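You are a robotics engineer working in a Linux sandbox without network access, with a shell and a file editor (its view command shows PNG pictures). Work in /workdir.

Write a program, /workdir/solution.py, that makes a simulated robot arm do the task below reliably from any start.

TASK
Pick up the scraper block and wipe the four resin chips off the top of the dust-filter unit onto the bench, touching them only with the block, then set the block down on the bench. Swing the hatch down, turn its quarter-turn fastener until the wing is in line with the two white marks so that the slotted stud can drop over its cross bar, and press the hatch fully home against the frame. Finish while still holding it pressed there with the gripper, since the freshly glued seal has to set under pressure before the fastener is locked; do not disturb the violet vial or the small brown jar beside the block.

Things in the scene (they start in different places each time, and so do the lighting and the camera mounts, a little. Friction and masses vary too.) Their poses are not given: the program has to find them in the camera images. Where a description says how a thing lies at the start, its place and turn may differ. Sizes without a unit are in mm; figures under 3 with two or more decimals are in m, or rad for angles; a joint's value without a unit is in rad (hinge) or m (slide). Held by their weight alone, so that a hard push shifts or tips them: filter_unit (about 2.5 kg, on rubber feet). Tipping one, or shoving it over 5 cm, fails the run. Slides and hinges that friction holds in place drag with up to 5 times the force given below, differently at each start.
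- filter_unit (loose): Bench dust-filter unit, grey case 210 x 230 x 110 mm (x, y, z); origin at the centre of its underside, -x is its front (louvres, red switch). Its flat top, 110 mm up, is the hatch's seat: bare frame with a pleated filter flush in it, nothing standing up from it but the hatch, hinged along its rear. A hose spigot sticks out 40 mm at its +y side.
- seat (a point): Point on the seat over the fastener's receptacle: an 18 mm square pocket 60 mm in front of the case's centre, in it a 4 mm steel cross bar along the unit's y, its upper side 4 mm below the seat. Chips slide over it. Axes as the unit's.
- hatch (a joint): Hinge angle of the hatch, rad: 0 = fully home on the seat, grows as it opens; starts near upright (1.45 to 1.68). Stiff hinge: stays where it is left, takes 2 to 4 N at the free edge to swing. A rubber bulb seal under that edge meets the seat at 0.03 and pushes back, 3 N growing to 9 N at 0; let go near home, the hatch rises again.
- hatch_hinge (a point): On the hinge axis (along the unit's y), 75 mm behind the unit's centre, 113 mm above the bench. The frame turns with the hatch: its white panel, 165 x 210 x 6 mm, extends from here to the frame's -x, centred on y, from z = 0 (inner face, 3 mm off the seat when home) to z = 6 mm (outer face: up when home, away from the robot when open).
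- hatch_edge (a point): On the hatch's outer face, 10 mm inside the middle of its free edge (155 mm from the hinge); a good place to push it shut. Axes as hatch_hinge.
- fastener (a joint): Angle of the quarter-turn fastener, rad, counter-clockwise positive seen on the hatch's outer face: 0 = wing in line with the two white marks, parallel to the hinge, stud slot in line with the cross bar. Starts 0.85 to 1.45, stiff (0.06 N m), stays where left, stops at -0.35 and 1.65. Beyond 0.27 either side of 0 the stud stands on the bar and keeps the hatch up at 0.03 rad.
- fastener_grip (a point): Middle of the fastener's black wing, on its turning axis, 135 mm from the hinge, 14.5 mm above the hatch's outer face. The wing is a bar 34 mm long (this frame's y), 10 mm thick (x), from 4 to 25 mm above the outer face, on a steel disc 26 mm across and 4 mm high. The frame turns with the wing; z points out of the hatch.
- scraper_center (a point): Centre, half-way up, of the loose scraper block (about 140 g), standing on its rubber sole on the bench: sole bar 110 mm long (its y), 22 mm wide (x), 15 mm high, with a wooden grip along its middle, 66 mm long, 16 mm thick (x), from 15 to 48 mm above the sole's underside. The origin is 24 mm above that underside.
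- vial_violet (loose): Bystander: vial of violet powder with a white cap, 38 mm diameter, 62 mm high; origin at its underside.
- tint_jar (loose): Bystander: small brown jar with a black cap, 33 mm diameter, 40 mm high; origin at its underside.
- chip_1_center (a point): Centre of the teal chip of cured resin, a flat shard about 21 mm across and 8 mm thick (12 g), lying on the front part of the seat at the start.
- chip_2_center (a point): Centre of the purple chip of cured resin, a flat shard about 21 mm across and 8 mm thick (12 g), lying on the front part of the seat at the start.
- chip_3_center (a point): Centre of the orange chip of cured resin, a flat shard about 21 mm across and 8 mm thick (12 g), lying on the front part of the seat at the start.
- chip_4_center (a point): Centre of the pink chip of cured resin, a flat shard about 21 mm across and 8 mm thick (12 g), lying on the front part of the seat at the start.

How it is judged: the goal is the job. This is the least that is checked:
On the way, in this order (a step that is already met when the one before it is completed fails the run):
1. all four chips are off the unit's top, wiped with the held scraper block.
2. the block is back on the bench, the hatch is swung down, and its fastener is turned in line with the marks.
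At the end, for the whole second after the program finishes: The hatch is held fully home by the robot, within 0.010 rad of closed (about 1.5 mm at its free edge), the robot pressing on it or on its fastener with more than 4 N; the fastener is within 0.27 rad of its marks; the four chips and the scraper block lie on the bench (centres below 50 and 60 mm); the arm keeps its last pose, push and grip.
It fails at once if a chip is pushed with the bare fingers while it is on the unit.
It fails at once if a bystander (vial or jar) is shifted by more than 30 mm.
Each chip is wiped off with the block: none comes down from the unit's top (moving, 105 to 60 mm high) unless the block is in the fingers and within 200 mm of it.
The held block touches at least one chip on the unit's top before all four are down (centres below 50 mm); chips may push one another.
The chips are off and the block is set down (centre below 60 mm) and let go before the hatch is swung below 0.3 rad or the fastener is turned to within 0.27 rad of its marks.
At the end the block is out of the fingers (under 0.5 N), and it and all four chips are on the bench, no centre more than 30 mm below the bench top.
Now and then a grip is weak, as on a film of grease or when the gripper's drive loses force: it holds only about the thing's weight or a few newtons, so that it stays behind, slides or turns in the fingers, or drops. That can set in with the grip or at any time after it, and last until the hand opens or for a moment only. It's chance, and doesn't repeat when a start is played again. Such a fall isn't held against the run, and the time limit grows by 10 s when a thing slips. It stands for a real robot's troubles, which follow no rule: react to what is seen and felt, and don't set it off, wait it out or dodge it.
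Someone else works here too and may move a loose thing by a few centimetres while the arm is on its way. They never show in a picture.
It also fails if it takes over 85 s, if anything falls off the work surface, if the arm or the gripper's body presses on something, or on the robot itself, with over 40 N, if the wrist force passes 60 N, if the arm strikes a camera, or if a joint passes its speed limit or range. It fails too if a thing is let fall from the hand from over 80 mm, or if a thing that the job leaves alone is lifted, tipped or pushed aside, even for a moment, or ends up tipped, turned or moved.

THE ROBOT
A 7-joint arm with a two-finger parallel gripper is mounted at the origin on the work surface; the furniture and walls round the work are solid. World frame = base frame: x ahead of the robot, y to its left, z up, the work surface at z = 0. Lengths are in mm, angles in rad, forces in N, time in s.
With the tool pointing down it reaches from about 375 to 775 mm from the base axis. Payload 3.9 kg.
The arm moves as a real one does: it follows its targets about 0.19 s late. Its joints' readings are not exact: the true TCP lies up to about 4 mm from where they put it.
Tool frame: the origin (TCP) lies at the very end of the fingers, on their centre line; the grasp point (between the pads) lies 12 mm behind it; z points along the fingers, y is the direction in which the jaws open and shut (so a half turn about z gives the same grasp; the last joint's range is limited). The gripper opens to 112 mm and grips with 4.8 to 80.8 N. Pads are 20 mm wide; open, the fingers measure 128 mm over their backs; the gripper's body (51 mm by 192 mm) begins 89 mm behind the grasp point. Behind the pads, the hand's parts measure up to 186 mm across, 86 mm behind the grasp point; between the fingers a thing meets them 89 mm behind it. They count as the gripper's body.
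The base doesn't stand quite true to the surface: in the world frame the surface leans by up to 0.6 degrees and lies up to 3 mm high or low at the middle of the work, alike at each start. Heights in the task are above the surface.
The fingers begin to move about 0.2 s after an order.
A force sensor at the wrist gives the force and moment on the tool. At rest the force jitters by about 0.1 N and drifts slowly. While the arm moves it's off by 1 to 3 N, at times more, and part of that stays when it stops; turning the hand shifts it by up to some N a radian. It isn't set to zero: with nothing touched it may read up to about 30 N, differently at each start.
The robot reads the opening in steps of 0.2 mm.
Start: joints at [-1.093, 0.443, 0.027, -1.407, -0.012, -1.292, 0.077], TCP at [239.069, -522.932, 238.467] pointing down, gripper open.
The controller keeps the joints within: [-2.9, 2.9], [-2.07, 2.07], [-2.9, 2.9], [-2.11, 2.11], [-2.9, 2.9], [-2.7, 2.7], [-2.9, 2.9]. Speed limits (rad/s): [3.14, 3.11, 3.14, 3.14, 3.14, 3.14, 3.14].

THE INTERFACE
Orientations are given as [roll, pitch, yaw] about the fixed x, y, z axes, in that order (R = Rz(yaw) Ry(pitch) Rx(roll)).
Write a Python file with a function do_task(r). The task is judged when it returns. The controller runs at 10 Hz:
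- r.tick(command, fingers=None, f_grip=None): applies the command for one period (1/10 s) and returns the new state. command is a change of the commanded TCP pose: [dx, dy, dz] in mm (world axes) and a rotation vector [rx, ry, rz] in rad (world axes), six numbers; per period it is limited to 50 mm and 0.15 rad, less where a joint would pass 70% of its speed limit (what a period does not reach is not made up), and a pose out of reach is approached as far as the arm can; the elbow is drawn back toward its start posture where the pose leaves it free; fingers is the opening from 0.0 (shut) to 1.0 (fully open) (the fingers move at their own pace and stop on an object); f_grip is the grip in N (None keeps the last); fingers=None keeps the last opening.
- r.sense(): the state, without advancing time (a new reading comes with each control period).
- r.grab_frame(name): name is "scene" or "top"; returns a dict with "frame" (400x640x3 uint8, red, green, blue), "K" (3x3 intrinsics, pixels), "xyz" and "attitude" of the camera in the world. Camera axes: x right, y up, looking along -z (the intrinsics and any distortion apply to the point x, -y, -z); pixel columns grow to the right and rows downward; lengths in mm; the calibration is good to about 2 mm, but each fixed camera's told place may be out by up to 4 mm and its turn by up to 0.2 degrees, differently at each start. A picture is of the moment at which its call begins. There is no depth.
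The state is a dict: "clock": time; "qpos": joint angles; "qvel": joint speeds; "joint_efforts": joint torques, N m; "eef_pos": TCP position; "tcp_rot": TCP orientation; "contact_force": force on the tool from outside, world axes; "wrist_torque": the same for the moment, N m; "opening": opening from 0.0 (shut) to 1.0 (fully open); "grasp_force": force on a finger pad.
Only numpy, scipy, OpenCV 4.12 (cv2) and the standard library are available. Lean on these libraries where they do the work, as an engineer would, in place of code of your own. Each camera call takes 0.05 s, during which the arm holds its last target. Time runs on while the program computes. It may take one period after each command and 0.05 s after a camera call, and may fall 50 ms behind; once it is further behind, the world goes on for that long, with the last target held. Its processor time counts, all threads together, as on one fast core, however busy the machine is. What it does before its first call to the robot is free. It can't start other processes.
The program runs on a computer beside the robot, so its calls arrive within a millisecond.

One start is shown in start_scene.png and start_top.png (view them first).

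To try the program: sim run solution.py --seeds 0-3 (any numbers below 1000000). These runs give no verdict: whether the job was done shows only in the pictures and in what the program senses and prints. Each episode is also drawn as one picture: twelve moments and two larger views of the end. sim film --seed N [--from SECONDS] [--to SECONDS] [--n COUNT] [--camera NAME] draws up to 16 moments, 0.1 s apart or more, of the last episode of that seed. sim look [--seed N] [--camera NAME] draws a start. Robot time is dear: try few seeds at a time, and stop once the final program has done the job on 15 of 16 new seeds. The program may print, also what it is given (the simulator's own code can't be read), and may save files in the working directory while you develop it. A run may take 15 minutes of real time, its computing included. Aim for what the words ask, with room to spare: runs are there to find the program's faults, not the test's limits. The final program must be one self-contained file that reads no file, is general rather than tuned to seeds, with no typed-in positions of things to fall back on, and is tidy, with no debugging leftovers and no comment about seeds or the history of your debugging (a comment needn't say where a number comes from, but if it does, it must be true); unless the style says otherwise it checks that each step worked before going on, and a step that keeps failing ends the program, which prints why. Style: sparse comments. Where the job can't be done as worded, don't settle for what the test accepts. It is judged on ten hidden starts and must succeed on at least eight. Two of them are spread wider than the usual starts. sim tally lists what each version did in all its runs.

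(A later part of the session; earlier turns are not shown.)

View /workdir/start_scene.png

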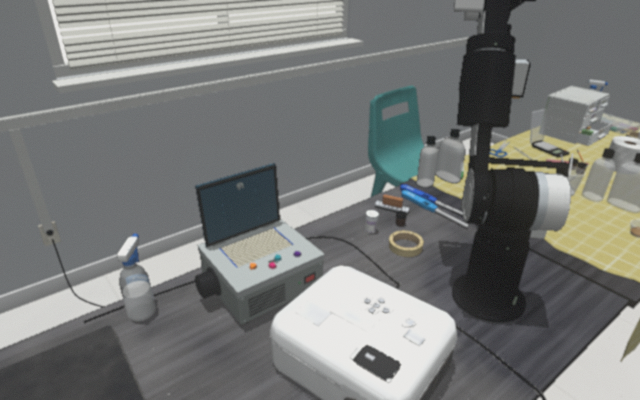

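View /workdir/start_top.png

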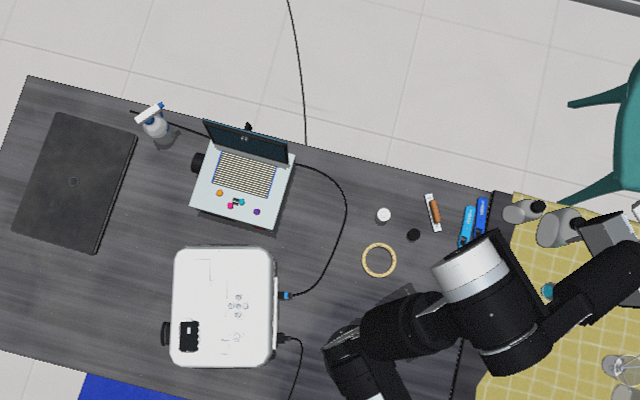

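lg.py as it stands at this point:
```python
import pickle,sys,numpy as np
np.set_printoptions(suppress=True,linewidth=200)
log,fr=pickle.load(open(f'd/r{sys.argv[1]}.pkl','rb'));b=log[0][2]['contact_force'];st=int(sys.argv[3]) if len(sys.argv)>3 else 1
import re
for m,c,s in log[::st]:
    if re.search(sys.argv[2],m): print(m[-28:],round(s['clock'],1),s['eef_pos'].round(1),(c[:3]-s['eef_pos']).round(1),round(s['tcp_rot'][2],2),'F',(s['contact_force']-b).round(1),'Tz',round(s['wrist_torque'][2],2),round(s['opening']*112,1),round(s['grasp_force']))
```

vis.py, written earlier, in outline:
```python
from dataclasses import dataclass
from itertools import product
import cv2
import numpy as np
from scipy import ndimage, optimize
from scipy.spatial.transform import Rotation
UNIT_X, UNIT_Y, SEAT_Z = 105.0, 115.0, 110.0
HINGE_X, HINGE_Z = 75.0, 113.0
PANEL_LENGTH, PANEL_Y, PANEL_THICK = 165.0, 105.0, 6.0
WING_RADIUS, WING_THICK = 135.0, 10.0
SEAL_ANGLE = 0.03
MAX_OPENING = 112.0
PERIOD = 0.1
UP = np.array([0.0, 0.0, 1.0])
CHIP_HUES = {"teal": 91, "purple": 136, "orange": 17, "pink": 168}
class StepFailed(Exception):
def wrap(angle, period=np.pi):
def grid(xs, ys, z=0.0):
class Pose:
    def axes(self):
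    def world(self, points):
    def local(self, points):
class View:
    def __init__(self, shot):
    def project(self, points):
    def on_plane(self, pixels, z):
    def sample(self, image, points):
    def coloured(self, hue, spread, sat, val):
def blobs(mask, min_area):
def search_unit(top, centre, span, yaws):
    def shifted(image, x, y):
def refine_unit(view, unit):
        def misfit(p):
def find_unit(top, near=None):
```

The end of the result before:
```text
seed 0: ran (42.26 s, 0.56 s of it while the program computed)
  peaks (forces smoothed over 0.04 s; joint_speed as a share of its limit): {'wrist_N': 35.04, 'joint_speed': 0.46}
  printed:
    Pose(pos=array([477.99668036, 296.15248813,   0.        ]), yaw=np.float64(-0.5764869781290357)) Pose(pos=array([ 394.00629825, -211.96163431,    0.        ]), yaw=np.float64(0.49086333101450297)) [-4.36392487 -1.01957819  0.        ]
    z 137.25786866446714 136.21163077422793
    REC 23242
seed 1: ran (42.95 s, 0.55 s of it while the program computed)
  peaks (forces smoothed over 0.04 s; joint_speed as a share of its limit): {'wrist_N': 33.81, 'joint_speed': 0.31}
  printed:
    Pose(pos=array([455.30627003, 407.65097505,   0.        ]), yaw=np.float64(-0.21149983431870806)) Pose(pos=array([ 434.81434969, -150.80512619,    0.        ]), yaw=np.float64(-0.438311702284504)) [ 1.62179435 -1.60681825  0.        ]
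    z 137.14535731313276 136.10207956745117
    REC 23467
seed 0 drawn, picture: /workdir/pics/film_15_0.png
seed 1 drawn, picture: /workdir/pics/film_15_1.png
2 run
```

```bash
cd /workdir; python3 lg.py 23242 'grip|touch$|up|swing|press'; python3 lg.py 23242 'lift|wipe' 3; python3 lg.py 23467 'swing|press' 2
cat > t2.py <<'E'
from vis import *
import pickle
rows=[]
for i in (23242,23467):
    log,fr=pickle.load(open(f'd/r{i}.pkl','rb')); V=[View(f[2]) for f in fr]; u=find_unit(V[0])
    print(u,[find_unit(v,u) for v in V[2::2]])
    g=np.arange(140,-140,-.6)
    rows.append(np.hstack([v.sample(v.rgb,u.world(grid(g,g,125))) for v in V[-4:]]).astype(np.uint8)[...,::-1])
cv2.imwrite('a.png',np.vstack(rows))
E
python3 t2.py
```

View /workdir/pics/film_15_0.png

View /workdir/a.png

```text
grip 5.1 [ 392.6 -211.7   24.3] [ 1.4 -0.3 -0.3] 0.49 F [-3.2 -2.4 -0.5] Tz -0.0 45.9 0
grip 5.2 [ 392.2 -211.4   24. ] [ 1.8 -0.5 -0. ] 0.49 F [-3.7 -2.5 -0.5] Tz -0.01 45.9 0
grip 5.3 [ 392.3 -211.5   24. ] [ 1.7 -0.4 -0. ] 0.49 F [-3.3 -2.6 -0.1] Tz -0.01 38.4 0
grip 5.4 [ 393.1 -211.9   24.3] [ 0.9 -0.  -0.3] 0.49 F [-3.2 -2.1 -0. ] Tz -0.01 26.3 0
grip 5.5 [ 393.6 -212.1   24.4] [ 0.4  0.1 -0.4] 0.49 F [-3.3 -2.1 -1.1] Tz -0.0 15.9 50
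grip 5.6 [ 393.8 -212.2   24.4] [ 0.2  0.2 -0.4] 0.49 F [-3.2 -2.3 -1.5] Tz -0.01 15.9 50
grip 5.7 [ 394.1 -212.3   24.4] [-0.1  0.3 -0.4] 0.49 F [-3.1 -2.2 -1.7] Tz -0.01 15.9 50
grip 5.8 [ 394.3 -212.4   24.5] [-0.3  0.4 -0.5] 0.49 F [-3.1 -2.4 -1.7] Tz -0.01 15.9 50
touch 11.7 [477.8 409.6 145.8] [ 0.  0. -1.] -0.58 F [-1.6 -0.2 -1.3] Tz 0.03 15.9 50
touch 11.8 [478.  409.4 145.8] [-0.2  0.2 -1.5] -0.58 F [-1.6 -0.1 -1.5] Tz 0.03 15.9 50
touch 11.9 [478.1 409.2 145.6] [-0.3  0.4 -2.1] -0.58 F [-1.6 -0.  -1.4] Tz 0.04 15.9 50
touch 12.0 [478.2 409.  144.8] [-0.4  0.6 -2.3] -0.58 F [-1.  -0.1 -1.8] Tz 0.03 15.9 50
touch 12.1 [478.2 408.9 143.8] [-0.4  0.7 -2.3] -0.58 F [-1.4  0.  -1.9] Tz 0.03 15.9 50
touch 12.2 [478.2 409.  142.8] [-0.4  0.6 -2.3] -0.58 F [-1.4 -0.  -1.9] Tz 0.04 15.9 50
touch 12.3 [477.9 409.2 141.9] [-0.1  0.4 -2.4] -0.58 F [-1.6  0.3 -1.6] Tz 0.04 15.9 50
touch 12.4 [478.  409.2 140.9] [-0.2  0.4 -2.4] -0.58 F [-1.5  0.2 -1.8] Tz 0.04 15.9 50
touch 12.5 [478.1 409.1 140. ] [-0.3  0.5 -2.5] -0.58 F [-1.9  0.2 -1.5] Tz 0.04 15.9 50
touch 12.6 [478.1 409.  139. ] [-0.3  0.6 -2.5] -0.58 F [-1.5  0.3 -1.6] Tz 0.03 15.9 50
touch 12.7 [478.2 409.  138. ] [-0.4  0.6 -2.5] -0.58 F [-1.2 -0.  -1.4] Tz 0.03 15.9 50
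touch 12.8 [478.3 408.9 137.3] [-0.5  0.7 -2.8] -0.58 F [-1.7 -0.7  3.4] Tz 0.06 15.9 50
touch 12.9 [478.4 408.9 137.1] [-0.6  0.7 -2.6] -0.58 F [-3.7 -0.7  9.1] Tz 0.06 15.9 50
touch 13.0 [478.4 408.9 137.1] [-0.6  0.7 -2.6] -0.58 F [-4.3 -1.  11.9] Tz 0.05 15.9 50
touch 13.1 [478.4 409.  137.1] [-0.6  0.6 -2.6] -0.58 F [-4.7 -1.1 12.7] Tz 0.05 15.9 50
touch 13.2 [478.4 408.9 137.1] [-0.6  0.7 -2.6] -0.58 F [-4.8 -1.2 13.1] Tz 0.04 15.9 50
up 13.3 [478.4 408.9 137.1] [-0.6  0.7 -1.2] -0.58 F [-4.4 -1.  13.3] Tz 0.07 15.9 50
up 13.4 [478.4 408.9 137.1] [-0.6  0.7  0.3] -0.58 F [-4.6 -0.8 13.2] Tz 0.07 15.9 50
up 13.5 [478.4 408.9 137.1] [-0.6  0.7  1.7] -0.58 F [-4.5 -0.8 13.1] Tz 0.07 15.9 50
up 13.6 [478.4 408.9 137.1] [-0.6  0.7  3.2] -0.58 F [-4.6 -1.  13.4] Tz 0.07 15.9 50
up 13.7 [478.4 408.9 137.1] [-0.6  0.7  3.1] -0.58 F [-2.4  0.6 12.2] Tz 0.08 15.9 50
up 13.8 [478.3 408.9 137.1] [-0.5  0.7  3.1] -0.58 F [-1.7  1.3 10.8] Tz 0.07 15.9 50
up 13.9 [478.3 408.8 137.2] [-0.5  0.8  3.1] -0.58 F [-1.2  1.3  7.9] Tz 0.07 15.9 50
swing 31.7 [582.9 227.6 266.6] [-4.4  3.2 -3.5] -0.58 F [-1.3 -0.2  0.2] Tz 0.03 70.1 0
swing 31.8 [581.2 228.6 264. ] [-6.5  4.7  0.1] -0.57 F [-1.5  0.2  0.3] Tz 0.04 70.1 0
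swing 31.9 [577.6 230.7 260.5] [-6.7  5.   4.4] -0.58 F [-1.5  0.2 -0.7] Tz 0.04 70.1 0
swing 32.0 [573.9 233.3 260.5] [-6.8  4.9  5.1] -0.58 F [-1.8  0.2 -0.7] Tz 0.04 70.1 0
swing 32.1 [570.3 235.9 263. ] [-7.1  4.8  3.3] -0.58 F [-1.7  0.4  0.3] Tz 0.04 70.1 0
swing 32.2 [566.6 238.4 265.1] [-7.2  4.9  1.5] -0.58 F [-1.7  0.1  0.4] Tz 0.03 70.1 0
swing 32.3 [562.7 240.9 266.4] [-7.3  4.9  0.2] -0.58 F [-1.2  0.  -0.6] Tz 0.03 70.1 0
swing 32.4 [558.9 243.4 266.9] [-7.3  4.9 -0.8] -0.58 F [-1.6 -0.1 -0.3] Tz 0.04 70.1 0
swing 32.5 [556.3 245.  267.2] [-8.5  5.7 -1.6] -0.58 F [ 3.1 -2.9  0.6] Tz 0.25 70.1 3
swing 32.6 [553.  247.1 267.4] [-9.   6.2 -2.5] -0.58 F [ 3.4 -2.9  3.6] Tz 0.26 70.1 3
swing 32.7 [549.5 249.3 267.4] [-9.3  6.3 -3.3] -0.58 F [ 3.8 -3.4  5.8] Tz 0.26 70.1 3
swing 32.8 [545.9 251.6 267.1] [-9.4  6.5 -4. ] -0.58 F [ 3.2 -2.9  7.7] Tz 0.26 70.1 3
swing 32.9 [542.3 253.9 266.4] [-9.5  6.6 -4.4] -0.58 F [ 3.  -3.1  6.8] Tz 0.26 70.1 3
swing 33.0 [538.3 256.4 265.3] [-9.1  6.5 -4.5] -0.58 F [ 3.  -3.1  6.3] Tz 0.24 70.1 3
swing 33.1 [534.5 258.8 264.2] [-9.   6.4 -4.7] -0.58 F [ 2.3 -2.7  6.9] Tz 0.23 70.1 3
swing 33.2 [530.8 261.3 262.9] [-8.8  6.3 -4.9] -0.58 F [ 3.  -2.3  6.7] Tz 0.23 70.1 3
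swing 33.3 [527.1 263.6 261.6] [-8.6  6.2 -5.1] -0.58 F [ 2.8 -2.5  6.8] Tz 0.22 70.1 3
swing 33.4 [523.5 266.  260.2] [-8.4  6.  -5.4] -0.58 F [ 2.3 -2.8  7.7] Tz 0.2 70.1 3
swing 33.5 [519.9 268.4 258.5] [-8.2  5.9 -5.6] -0.58 F [ 1.6 -1.8  7.3] Tz 0.19 70.1 3
swing 33.6 [516.3 270.7 256.8] [-8.   5.7 -5.9] -0.58 F [ 1.5 -2.8  7.6] Tz 0.18 70.1 3
swing 33.7 [512.9 273.  255. ] [-7.8  5.5 -6. ] -0.58 F [ 1.6 -2.3  7.5] Tz 0.17 70.1 3
swing 33.8 [509.5 275.2 253. ] [-7.5  5.4 -6.2] -0.58 F [ 1.  -2.1  7.2] Tz 0.16 70.1 3
swing 33.9 [506.1 277.4 250.9] [-7.3  5.2 -6.4] -0.58 F [ 0.9 -2.2  8.1] Tz 0.15 70.1 3
swing 34.0 [502.8 279.6 248.7] [-7.1  5.  -6.6] -0.58 F [ 0.4 -2.   7.8] Tz 0.14 70.1 3
swing 34.1 [499.6 281.7 246.4] [-6.8  4.9 -6.8] -0.58 F [ 0.5 -1.8  7.9] Tz 0.13 70.1 3
swing 34.2 [496.4 283.8 244. ] [-6.6  4.7 -6.9] -0.58 F [-0.1 -1.8  7.7] Tz 0.12 70.1 3
swing 34.3 [493.4 285.8 241.5] [-6.4  4.5 -7.1] -0.58 F [-0.4 -1.9  7.4] Tz 0.11 70.1 3
swing 34.4 [490.4 287.8 238.9] [-6.1  4.3 -7.2] -0.58 F [-0.1 -1.2  7.6] Tz 0.09 70.1 3
swing 34.5 [487.4 289.7 236.2] [-5.8  4.1 -7.4] -0.58 F [-0.8 -0.9  7.6] Tz 0.09 70.1 3
swing 34.6 [484.6 291.6 233.5] [-5.6  3.9 -7.5] -0.58 F [-1.7 -0.6  7.5] Tz 0.08 70.1 3
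swing 34.7 [481.9 293.4 230.6] [-5.4  3.7 -7.6] -0.58 F [-1.4 -0.2  7.8] Tz 0.07 70.1 3
swing 34.8 [479.2 295.2 227.7] [-5.1  3.5 -7.8] -0.58 F [-0.8 -0.5  7.9] Tz 0.04 70.1 2
swing 34.9 [476.6 296.9 224.6] [-4.8  3.3 -7.9] -0.58 F [-1.6  0.3  7.6] Tz 0.04 70.1 2
swing 35.0 [474.1 298.5 221.5] [-4.6  3.1 -8. ] -0.58 F [-1.8 -0.5  7.2] Tz 0.03 70.1 2
swing 35.1 [471.7 300.1 218.4] [-4.3  2.9 -8.2] -0.58 F [-1.7 -0.4  6.7] Tz 0.04 70.1 2
swing 35.2 [469.5 301.6 215.4] [-4.1  2.7 -8.5] -0.58 F [-1.4 -0.6  6.6] Tz 0.02 70.1 2
swing 35.3 [467.2 303.1 212.5] [-3.8  2.5 -9. ] -0.58 F [-2.3 -0.8  7.4] Tz 0.01 70.1 2
swing 35.4 [465.2 304.5 209.6] [-3.6  2.4 -9.5] -0.58 F [-2.4 -0.2  7.1] Tz 0.01 70.1 2
swing 35.5 [463.2 305.8 206.8] [ -3.4   2.2 -10.2] -0.58 F [-3.3 -0.3  7.2] Tz -0.01 70.1 2
swing 35.6 [461.3 307.1 204. ] [ -3.4   2.1 -10.8] -0.58 F [-2.8 -0.4  7.2] Tz -0.02 70.1 2
swing 35.7 [459.4 308.4 201.3] [ -3.8   2.4 -11.1] -0.58 F [-2.9  0.1  6.8] Tz -0.03 70.1 2
swing 35.8 [457.5 309.6 198.6] [ -4.2   2.6 -11.6] -0.58 F [-2.3 -0.3  5.8] Tz 0.01 70.1 2
swing 35.9 [455.6 310.9 195.9] [ -4.5   2.8 -12.1] -0.58 F [-2.4 -0.7  5.1] Tz 0.05 70.1 2
swing 36.0 [453.9 312.1 193.2] [ -4.9   2.9 -12.7] -0.58 F [-1.4 -1.6  5.2] Tz 0.08 70.1 2
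swing 36.1 [451.5 313.5 188.7] [ -4.5   2.8 -11.7] -0.58 F [-1.5 -0.8  5.2] Tz 0.06 70.1 2
swing 36.2 [449.1 315.1 183.8] [ -4.    2.4 -10.2] -0.58 F [-2.6 -0.4  4.7] Tz 0.03 70.1 2
swing 36.3 [446.8 316.6 178.9] [-3.7  2.2 -8.9] -0.58 F [-2.9 -0.2  4.1] Tz 0.03 70.1 2
swing 36.4 [445.  317.8 174.5] [-3.6  2.1 -8.2] -0.58 F [-2.9 -0.8  4.1] Tz 0.04 70.1 2
swing 36.5 [443.3 318.9 170.5] [-3.7  2.2 -7.9] -0.58 F [-1.3 -0.5  4. ] Tz 0.04 70.1 2
swing 36.6 [441.9 319.8 166.6] [-3.8  2.3 -7.8] -0.58 F [ 0.4 -0.8  3.6] Tz 0.05 70.1 2
swing 36.7 [440.6 320.6 162.9] [-4.   2.4 -7.9] -0.58 F [ 1.2 -1.   2.7] Tz 0.04 70.1 2
swing 36.8 [439.3 321.5 159.1] [-4.1  2.5 -8. ] -0.58 F [ 2.8 -1.5  2.5] Tz 0.05 70.1 2
swing 36.9 [437.7 322.3 155.2] [-3.9  2.5 -8.1] -0.58 F [ 2.9 -2.   2.7] Tz 0.02 70.1 2
swing 37.0 [435.9 323.3 151.2] [-3.2  2.3 -8.2] -0.58 F [ 3.1 -1.7  2.9] Tz -0.03 70.1 2
swing 37.1 [434.2 324.2 147.1] [-2.7  2.2 -8.2] -0.58 F [ 2.9 -2.5  2.6] Tz -0.08 70.1 2
swing 37.2 [432.8 325.  143. ] [-2.3  2.  -8.3] -0.58 F [ 2.4 -2.3  3.1] Tz -0.12 70.1 2
swing 37.3 [431.6 325.8 138.9] [-2.   1.8 -8.4] -0.58 F [ 2.3 -2.8  3.5] Tz -0.15 70.1 2
swing 37.4 [430.5 326.6 134.7] [-1.7  1.6 -8.5] -0.58 F [ 2.6 -2.5  3.5] Tz -0.14 70.1 2
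press 37.5 [429.6 327.2 130.6] [-0.8  0.9 -4.5] -0.58 F [ 2.1 -2.7  2.9] Tz -0.14 70.1 2
press 37.6 [428.9 327.6 128. ] [-0.1  0.5 -2.2] -0.58 F [ 2.  -2.3  2.8] Tz -0.13 70.1 2
press 37.7 [428.9 327.7 127. ] [-0.1  0.5 -1.5] -0.58 F [ 1.7 -2.8  3.3] Tz -0.12 70.1 2
press 37.8 [428.8 327.7 126.5] [-0.   0.4 -1.6] -0.58 F [ 1.5 -2.7  3.4] Tz -0.12 70.1 2
press 37.9 [428.9 327.7 126.3] [-0.1  0.4 -1.8] -0.58 F [ 0.3 -3.2  7.1] Tz -0.08 70.1 4
press 38.0 [428.9 327.8 126.1] [-0.1  0.4 -2.1] -0.58 F [ 0.1 -3.6  7.5] Tz -0.08 70.1 4
press 38.1 [428.8 327.8 125.7] [-0.   0.3 -2.2] -0.58 F [-0.6 -3.2  9.6] Tz -0.06 70.1 5
press 38.2 [428.8 327.9 125.5] [-0.   0.3 -2.5] -0.58 F [-1.3 -4.  12.3] Tz -0.04 69.9 6
press 38.3 [428.8 327.9 125.3] [-0.   0.3 -2.9] -0.58 F [-2.  -4.2 15. ] Tz -0.03 69.9 8
press 38.4 [428.8 327.9 125.1] [-0.   0.3 -3.2] -0.58 F [-2.6 -4.9 18. ] Tz -0.0 69.9 9
press 38.5 [428.8 327.9 125. ] [-0.   0.3 -3.5] -0.58 F [-3.4 -5.1 20.9] Tz 0.0 69.9 10
press 38.6 [428.9 327.9 124.9] [-0.1  0.2 -3.9] -0.58 F [-4.2 -5.5 23.8] Tz 0.01 69.9 12
press 38.7 [428.8 327.9 124.7] [-0.   0.2 -4.3] -0.58 F [-5.3 -5.6 26.8] Tz 0.01 69.9 13
press 38.8 [428.9 327.9 124.6] [-0.1  0.2 -4.6] -0.58 F [-5.8 -6.1 29.8] Tz 0.01 69.9 15
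press 38.9 [428.8 327.9 124.4] [-0.   0.2 -5. ] -0.58 F [-6.9 -6.3 32.9] Tz 0.0 69.9 16
lift 6.1 [ 392.9 -211.8   27.1] [ 1.1 -0.2 17.4] 0.49 F [-3.1 -1.9 -2.7] Tz -0.02 15.9 50
lift 6.4 [ 394.1 -212.4   60.2] [-0.1  0.4 25.5] 0.49 F [-3.2 -2.6 -1.6] Tz -0.01 15.9 50
lift 6.7 [ 394.5 -212.6   99.6] [-0.5  0.6 16.9] 0.49 F [-2.  -2.1 -1.3] Tz -0.02 15.9 50
lift 7.1 [ 394.7 -210.1  120.7] [-3.8 16.4  1.4] 0.48 F [-3.8 -2.8 -1.7] Tz -0.01 15.9 50
lift 7.4 [ 388.9 -170.9  126.7] [-9.4 44.4  3.1] 0.37 F [-2.6 -2.4 -1. ] Tz -0.0 15.9 50
lift 7.7 [378.1 -99.9 135.4] [-10.9  46.8   2.9] 0.18 F [-3.7 -1.9 -1.8] Tz 0.0 15.9 50
lift 8.0 [367.2 -26.4 143.9] [-12.4  46.6   2.8] -0.02 F [-2.9 -0.7 -1.8] Tz 0.0 15.9 50
lift 8.3 [354.3  47.5 152.1] [-12.  46.   3.] -0.22 F [-1.  -0.4 -1.7] Tz 0.02 15.9 50
lift 8.6 [337.8 118.4 158.5] [-6.8 42.3  4.4] -0.43 F [-1.9 -0.9 -1.8] Tz 0.02 15.9 50
lift 8.9 [329.5 169.4 167. ] [ 1.5 14.4 -2. ] -0.56 F [-2.5  0.3 -2.2] Tz 0.02 15.9 50
lift 9.2 [340.6 196.3 167.6] [18.5 30.7 -2.6] -0.58 F [-1.5 -0.6 -1.4] Tz 0.04 15.9 50
lift 9.5 [373.8 247.7 167. ] [22.8 37.1 -2. ] -0.58 F [-1.7 -0.9 -1. ] Tz 0.04 15.9 50
lift 9.8 [411.1 305.  166.9] [22.9 37.3 -1.9] -0.58 F [-1.  -0.2 -1.4] Tz 0.03 15.9 50
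lift 10.1 [448.5 362.7 166.9] [19.9 32.5 -1.9] -0.58 F [-1.   1.4 -1.5] Tz 0.03 15.9 50
lift 10.4 [473.6 402.3 165.6] [ 4.2  7.3 -0.6] -0.58 F [-1.2 -0.1 -1.7] Tz 0.04 15.9 50
lift 10.8 [477.8 408.9 166. ] [-0.   0.7 -6. ] -0.58 F [-1.8 -0.4 -1.2] Tz 0.04 15.9 50
lift 11.1 [478.2 410.6 156.2] [ -0.4  -1.  -11.2] -0.58 F [-1.2 -0.1 -1.4] Tz 0.04 15.9 50
lift 11.4 [477.  410.6 146.1] [ 0.8 -1.  -1.1] -0.57 F [-2.  -0.2 -1.9] Tz 0.04 15.9 50
wipe 14.2 [478.3 408.9 137.2] [-3.3 -3.7  3.1] -0.58 F [-0.9  1.5  7.3] Tz 0.04 15.9 50
wipe 14.5 [473.3 401.5 137.2] [ -8.7 -12.3   3.1] -0.58 F [0.8 3.6 9.2] Tz 0.01 15.9 50
wipe 14.8 [461.7 384.4 137. ] [ -8.5 -12.8   3.2] -0.57 F [1.1 3.8 6.3] Tz 0.0 15.9 50
wipe 15.1 [449.7 366.8 136.9] [ -8.  -12.7   3.3] -0.57 F [0.3 3.2 5.9] Tz 0.0 15.9 50
wipe 15.4 [436.6 348.1 137. ] [ -6.3 -11.5   3.3] -0.57 F [-0.8  0.1 -1.1] Tz 0.0 15.9 50
wipe 15.7 [424.9 330.5 140.1] [ -5.9 -11.5   0.2] -0.57 F [-0.4 -0.3 -2.1] Tz 0.03 15.9 50
wipe 16.0 [414.4 312.5 140.9] [ -6.8 -11.   -0.6] -0.58 F [-1.2  0.3 -1.9] Tz 0.03 15.9 50
wipe 16.3 [403.4 294.5 140.9] [ -7.2 -10.5  -0.7] -0.58 F [-1.4 -0.3 -1.8] Tz 0.04 15.9 50
wipe 16.6 [392.  277.  140.9] [ -7.2 -10.5  -0.7] -0.58 F [-1.8 -0.2 -1.9] Tz 0.04 15.9 50
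wipe 16.9 [380.6 259.5 141. ] [ -7.2 -10.6  -0.7] -0.58 F [-1.1 -0.3 -1.4] Tz 0.03 15.9 50
wipe 17.2 [369.6 242.6 141. ] [-4.8 -6.8 -0.7] -0.58 F [-1.9  0.2 -1.2] Tz 0.03 15.9 50
wipe 17.5 [364.6 234.6 141. ] [-0.7 -0.2 -0.7] -0.58 F [-1.7 -0.5 -1.9] Tz 0.03 15.9 50
swing 32.5 [575.6 381.5 262.9] [-7.5  2.   1.2] -0.21 F [0.6 1.8 0.4] Tz -0.05 70.1 0
swing 32.6 [567.2 383.2 260.4] [-8.   2.2  5.3] -0.21 F [ 1.1  1.  -0.5] Tz -0.06 70.1 0
swing 32.9 [558.6 385.3 265.4] [-8.4  2.   1.2] -0.21 F [1.  1.3 0.6] Tz -0.07 70.1 0
swing 33.0 [549.6 387.2 267. ] [-8.5  2.1 -0.9] -0.21 F [0.6 1.5 0.7] Tz -0.05 70.1 0
swing 33.2 [542.2 388.7 267. ] [-10.    2.5  -2.1] -0.21 F [6.7 0.3 1. ] Tz 0.17 70.1 3
swing 33.5 [534.4 390.3 266.8] [-10.8   2.7  -3.7] -0.21 F [6.7 1.3 5.9] Tz 0.16 70.1 3
swing 33.6 [525.6 392.  265.6] [-10.6   2.8  -4.8] -0.21 F [6.  1.  7.1] Tz 0.14 70.1 3
swing 33.9 [516.9 393.8 263.3] [-10.3   2.9  -5.2] -0.21 F [5.7 0.7 7.4] Tz 0.12 70.1 3
swing 34.0 [508.3 395.6 260.4] [-9.8  2.8 -5.7] -0.21 F [4.5 0.1 7.6] Tz 0.11 70.1 3
swing 34.2 [500.1 397.3 257.1] [-9.3  2.7 -6.1] -0.21 F [ 3.9 -0.   7.8] Tz 0.08 70.1 3
swing 34.5 [492.1 399.1 253.2] [-8.8  2.6 -6.5] -0.21 F [3.8 0.5 7.8] Tz 0.05 70.1 3
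swing 34.6 [484.3 400.8 248.9] [-8.3  2.4 -6.8] -0.21 F [3.4 0.4 7.9] Tz 0.05 70.1 3
swing 34.9 [476.9 402.4 244.3] [-7.8  2.3 -7.2] -0.21 F [2.5 0.3 7.2] Tz 0.03 70.1 3
swing 35.0 [469.8 404.  239.1] [-7.2  2.1 -7.4] -0.21 F [2.4 0.4 7.6] Tz 0.0 70.1 3
swing 35.2 [463.1 405.5 233.7] [-6.6  1.9 -7.7] -0.21 F [1.5 0.4 7.5] Tz -0.03 70.1 3
swing 35.5 [456.8 406.9 227.8] [-6.   1.7 -7.9] -0.21 F [1.1 1.3 8.1] Tz -0.03 70.1 3
swing 35.6 [450.9 408.3 221.7] [-5.4  1.5 -8.2] -0.21 F [0.8 0.8 7.7] Tz -0.06 70.1 2
swing 35.9 [445.3 409.5 215.3] [-4.8  1.3 -8.3] -0.21 F [0.9 1.6 6.8] Tz -0.06 70.1 2
swing 36.0 [440.3 410.6 208.5] [-4.2  1.1 -8.5] -0.21 F [0.1 1.3 7. ] Tz -0.08 70.1 2
swing 36.2 [435.7 411.7 201.7] [-3.8  1.  -8.6] -0.21 F [-0.6  1.5  6.7] Tz -0.08 70.1 2
swing 36.5 [431.  412.7 195.1] [-4.5  1.1 -8.1] -0.21 F [-0.7  1.1  6.9] Tz -0.09 70.1 2
swing 36.6 [426.4 413.7 188.6] [-4.9  1.2 -8.1] -0.21 F [1.1 1.2 5.2] Tz -0.08 70.1 2
swing 36.9 [422.3 414.6 182.1] [-5.4  1.3 -8.6] -0.21 F [3.8 1.  3. ] Tz -0.01 70.1 2
swing 37.0 [418.4 415.4 176. ] [-5.8  1.4 -9.7] -0.21 F [5.6 0.2 2.3] Tz 0.1 70.1 2
swing 37.2 [414.2 416.4 170.1] [ -5.4   1.3 -11.3] -0.21 F [5.8 0.2 2.4] Tz 0.13 70.1 2
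swing 37.5 [410.5 417.3 163.8] [ -5.1   1.1 -12.8] -0.21 F [5.9 0.  3.1] Tz 0.14 70.1 2
swing 37.6 [406.3 418.3 154.2] [ -3.9   0.7 -11.3] -0.21 F [5.8 0.5 2.8] Tz 0.05 70.1 2
swing 37.9 [402.6 419.  143.8] [-2.7  0.5 -9.2] -0.21 F [4.7 0.6 3.2] Tz -0.1 70.1 2
swing 38.0 [399.9 419.5 134.9] [-2.   0.4 -8.7] -0.21 F [4.6 1.2 3.4] Tz -0.2 70.1 2
press 38.2 [398.1 419.7 128. ] [-0.1  0.2 -2.2] -0.21 F [5.  1.2 3.3] Tz -0.2 70.1 2
press 38.5 [398.  419.8 126.7] [-0.1  0.2 -1.7] -0.21 F [4.  0.7 6.1] Tz -0.17 70.1 3
press 38.6 [398.  419.8 126.2] [-0.   0.2 -2.2] -0.21 F [3.3 0.4 8.1] Tz -0.15 70.1 4
press 38.9 [397.9 419.9 125.7] [-0.   0.1 -2.8] -0.21 F [ 2.  -0.9 13.5] Tz -0.09 70.1 7
press 39.0 [397.9 419.9 125.4] [-0.   0.1 -3.5] -0.21 F [ 0.3 -1.7 18.3] Tz -0.01 70.1 9
press 39.2 [397.9 419.9 125.1] [ 0.   0.  -4.2] -0.21 F [-0.9 -2.4 23.9] Tz 0.01 70.1 12
press 39.5 [397.9 419.9 124.9] [-0.   0.  -4.9] -0.21 F [-2.7 -3.2 29.4] Tz 0.02 70.1 15
Pose(pos=array([482.36060523, 297.17206632,   0.        ]), yaw=np.float64(-0.5764869781290357)) [Pose(pos=array([482.33409112, 297.16806059,   0.        ]), yaw=np.float64(-0.5761418768484934)), Pose(pos=array([482.37209176, 297.17651896,   0.        ]), yaw=np.float64(-0.5765614317301123)), Pose(pos=array([482.31915113, 297.16103128,   0.        ]), yaw=np.float64(-0.5761120200289893)), Pose(pos=array([482.03010044, 296.63804749,   0.        ]), yaw=np.float64(-0.5704111365174199)), Pose(pos=array([482.17286704, 296.63440673,   0.        ]), yaw=np.float64(-0.5735273566235121)), Pose(pos=array([482.45683088, 297.53237008,   0.        ]), yaw=np.float64(-0.5783388977115225)), Pose(pos=array([482.32330782, 297.14512459,   0.        ]), yaw=np.float64(-0.5765833651796124)), None, Pose(pos=array([517.77982715, 274.09215429,   0.        ]), yaw=np.float64(-0.5749249090561895))]
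Pose(pos=array([453.68447569, 409.2577933 ,   0.        ]), yaw=np.float64(-0.21149983431870806)) [Pose(pos=array([453.70675744, 409.24527024,   0.        ]), yaw=np.float64(-0.21179257927439588)), Pose(pos=array([453.70088429, 409.20055511,   0.        ]), yaw=np.float64(-0.2122012974137414)), Pose(pos=array([453.67866033, 409.17172244,   0.        ]), yaw=np.float64(-0.21207189754507536)), Pose(pos=array([453.50418092, 408.63903865,   0.        ]), yaw=np.float64(-0.20884674473002784)), Pose(pos=array([453.42234037, 408.87815622,   0.        ]), yaw=np.float64(-0.20673413217680478)), Pose(pos=array([456.15730524, 409.00096438,   0.        ]), yaw=np.float64(-0.23054527798371485)), Pose(pos=array([453.6853904 , 409.13198525,   0.        ]), yaw=np.float64(-0.21227701716218775)), Pose(pos=array([453.48012966, 408.53771873,   0.        ]), yaw=np.float64(-0.2114562664267124)), Pose(pos=array([453.95188098, 408.7190043 ,   0.        ]), yaw=np.float64(-0.21352438818607883))]
```

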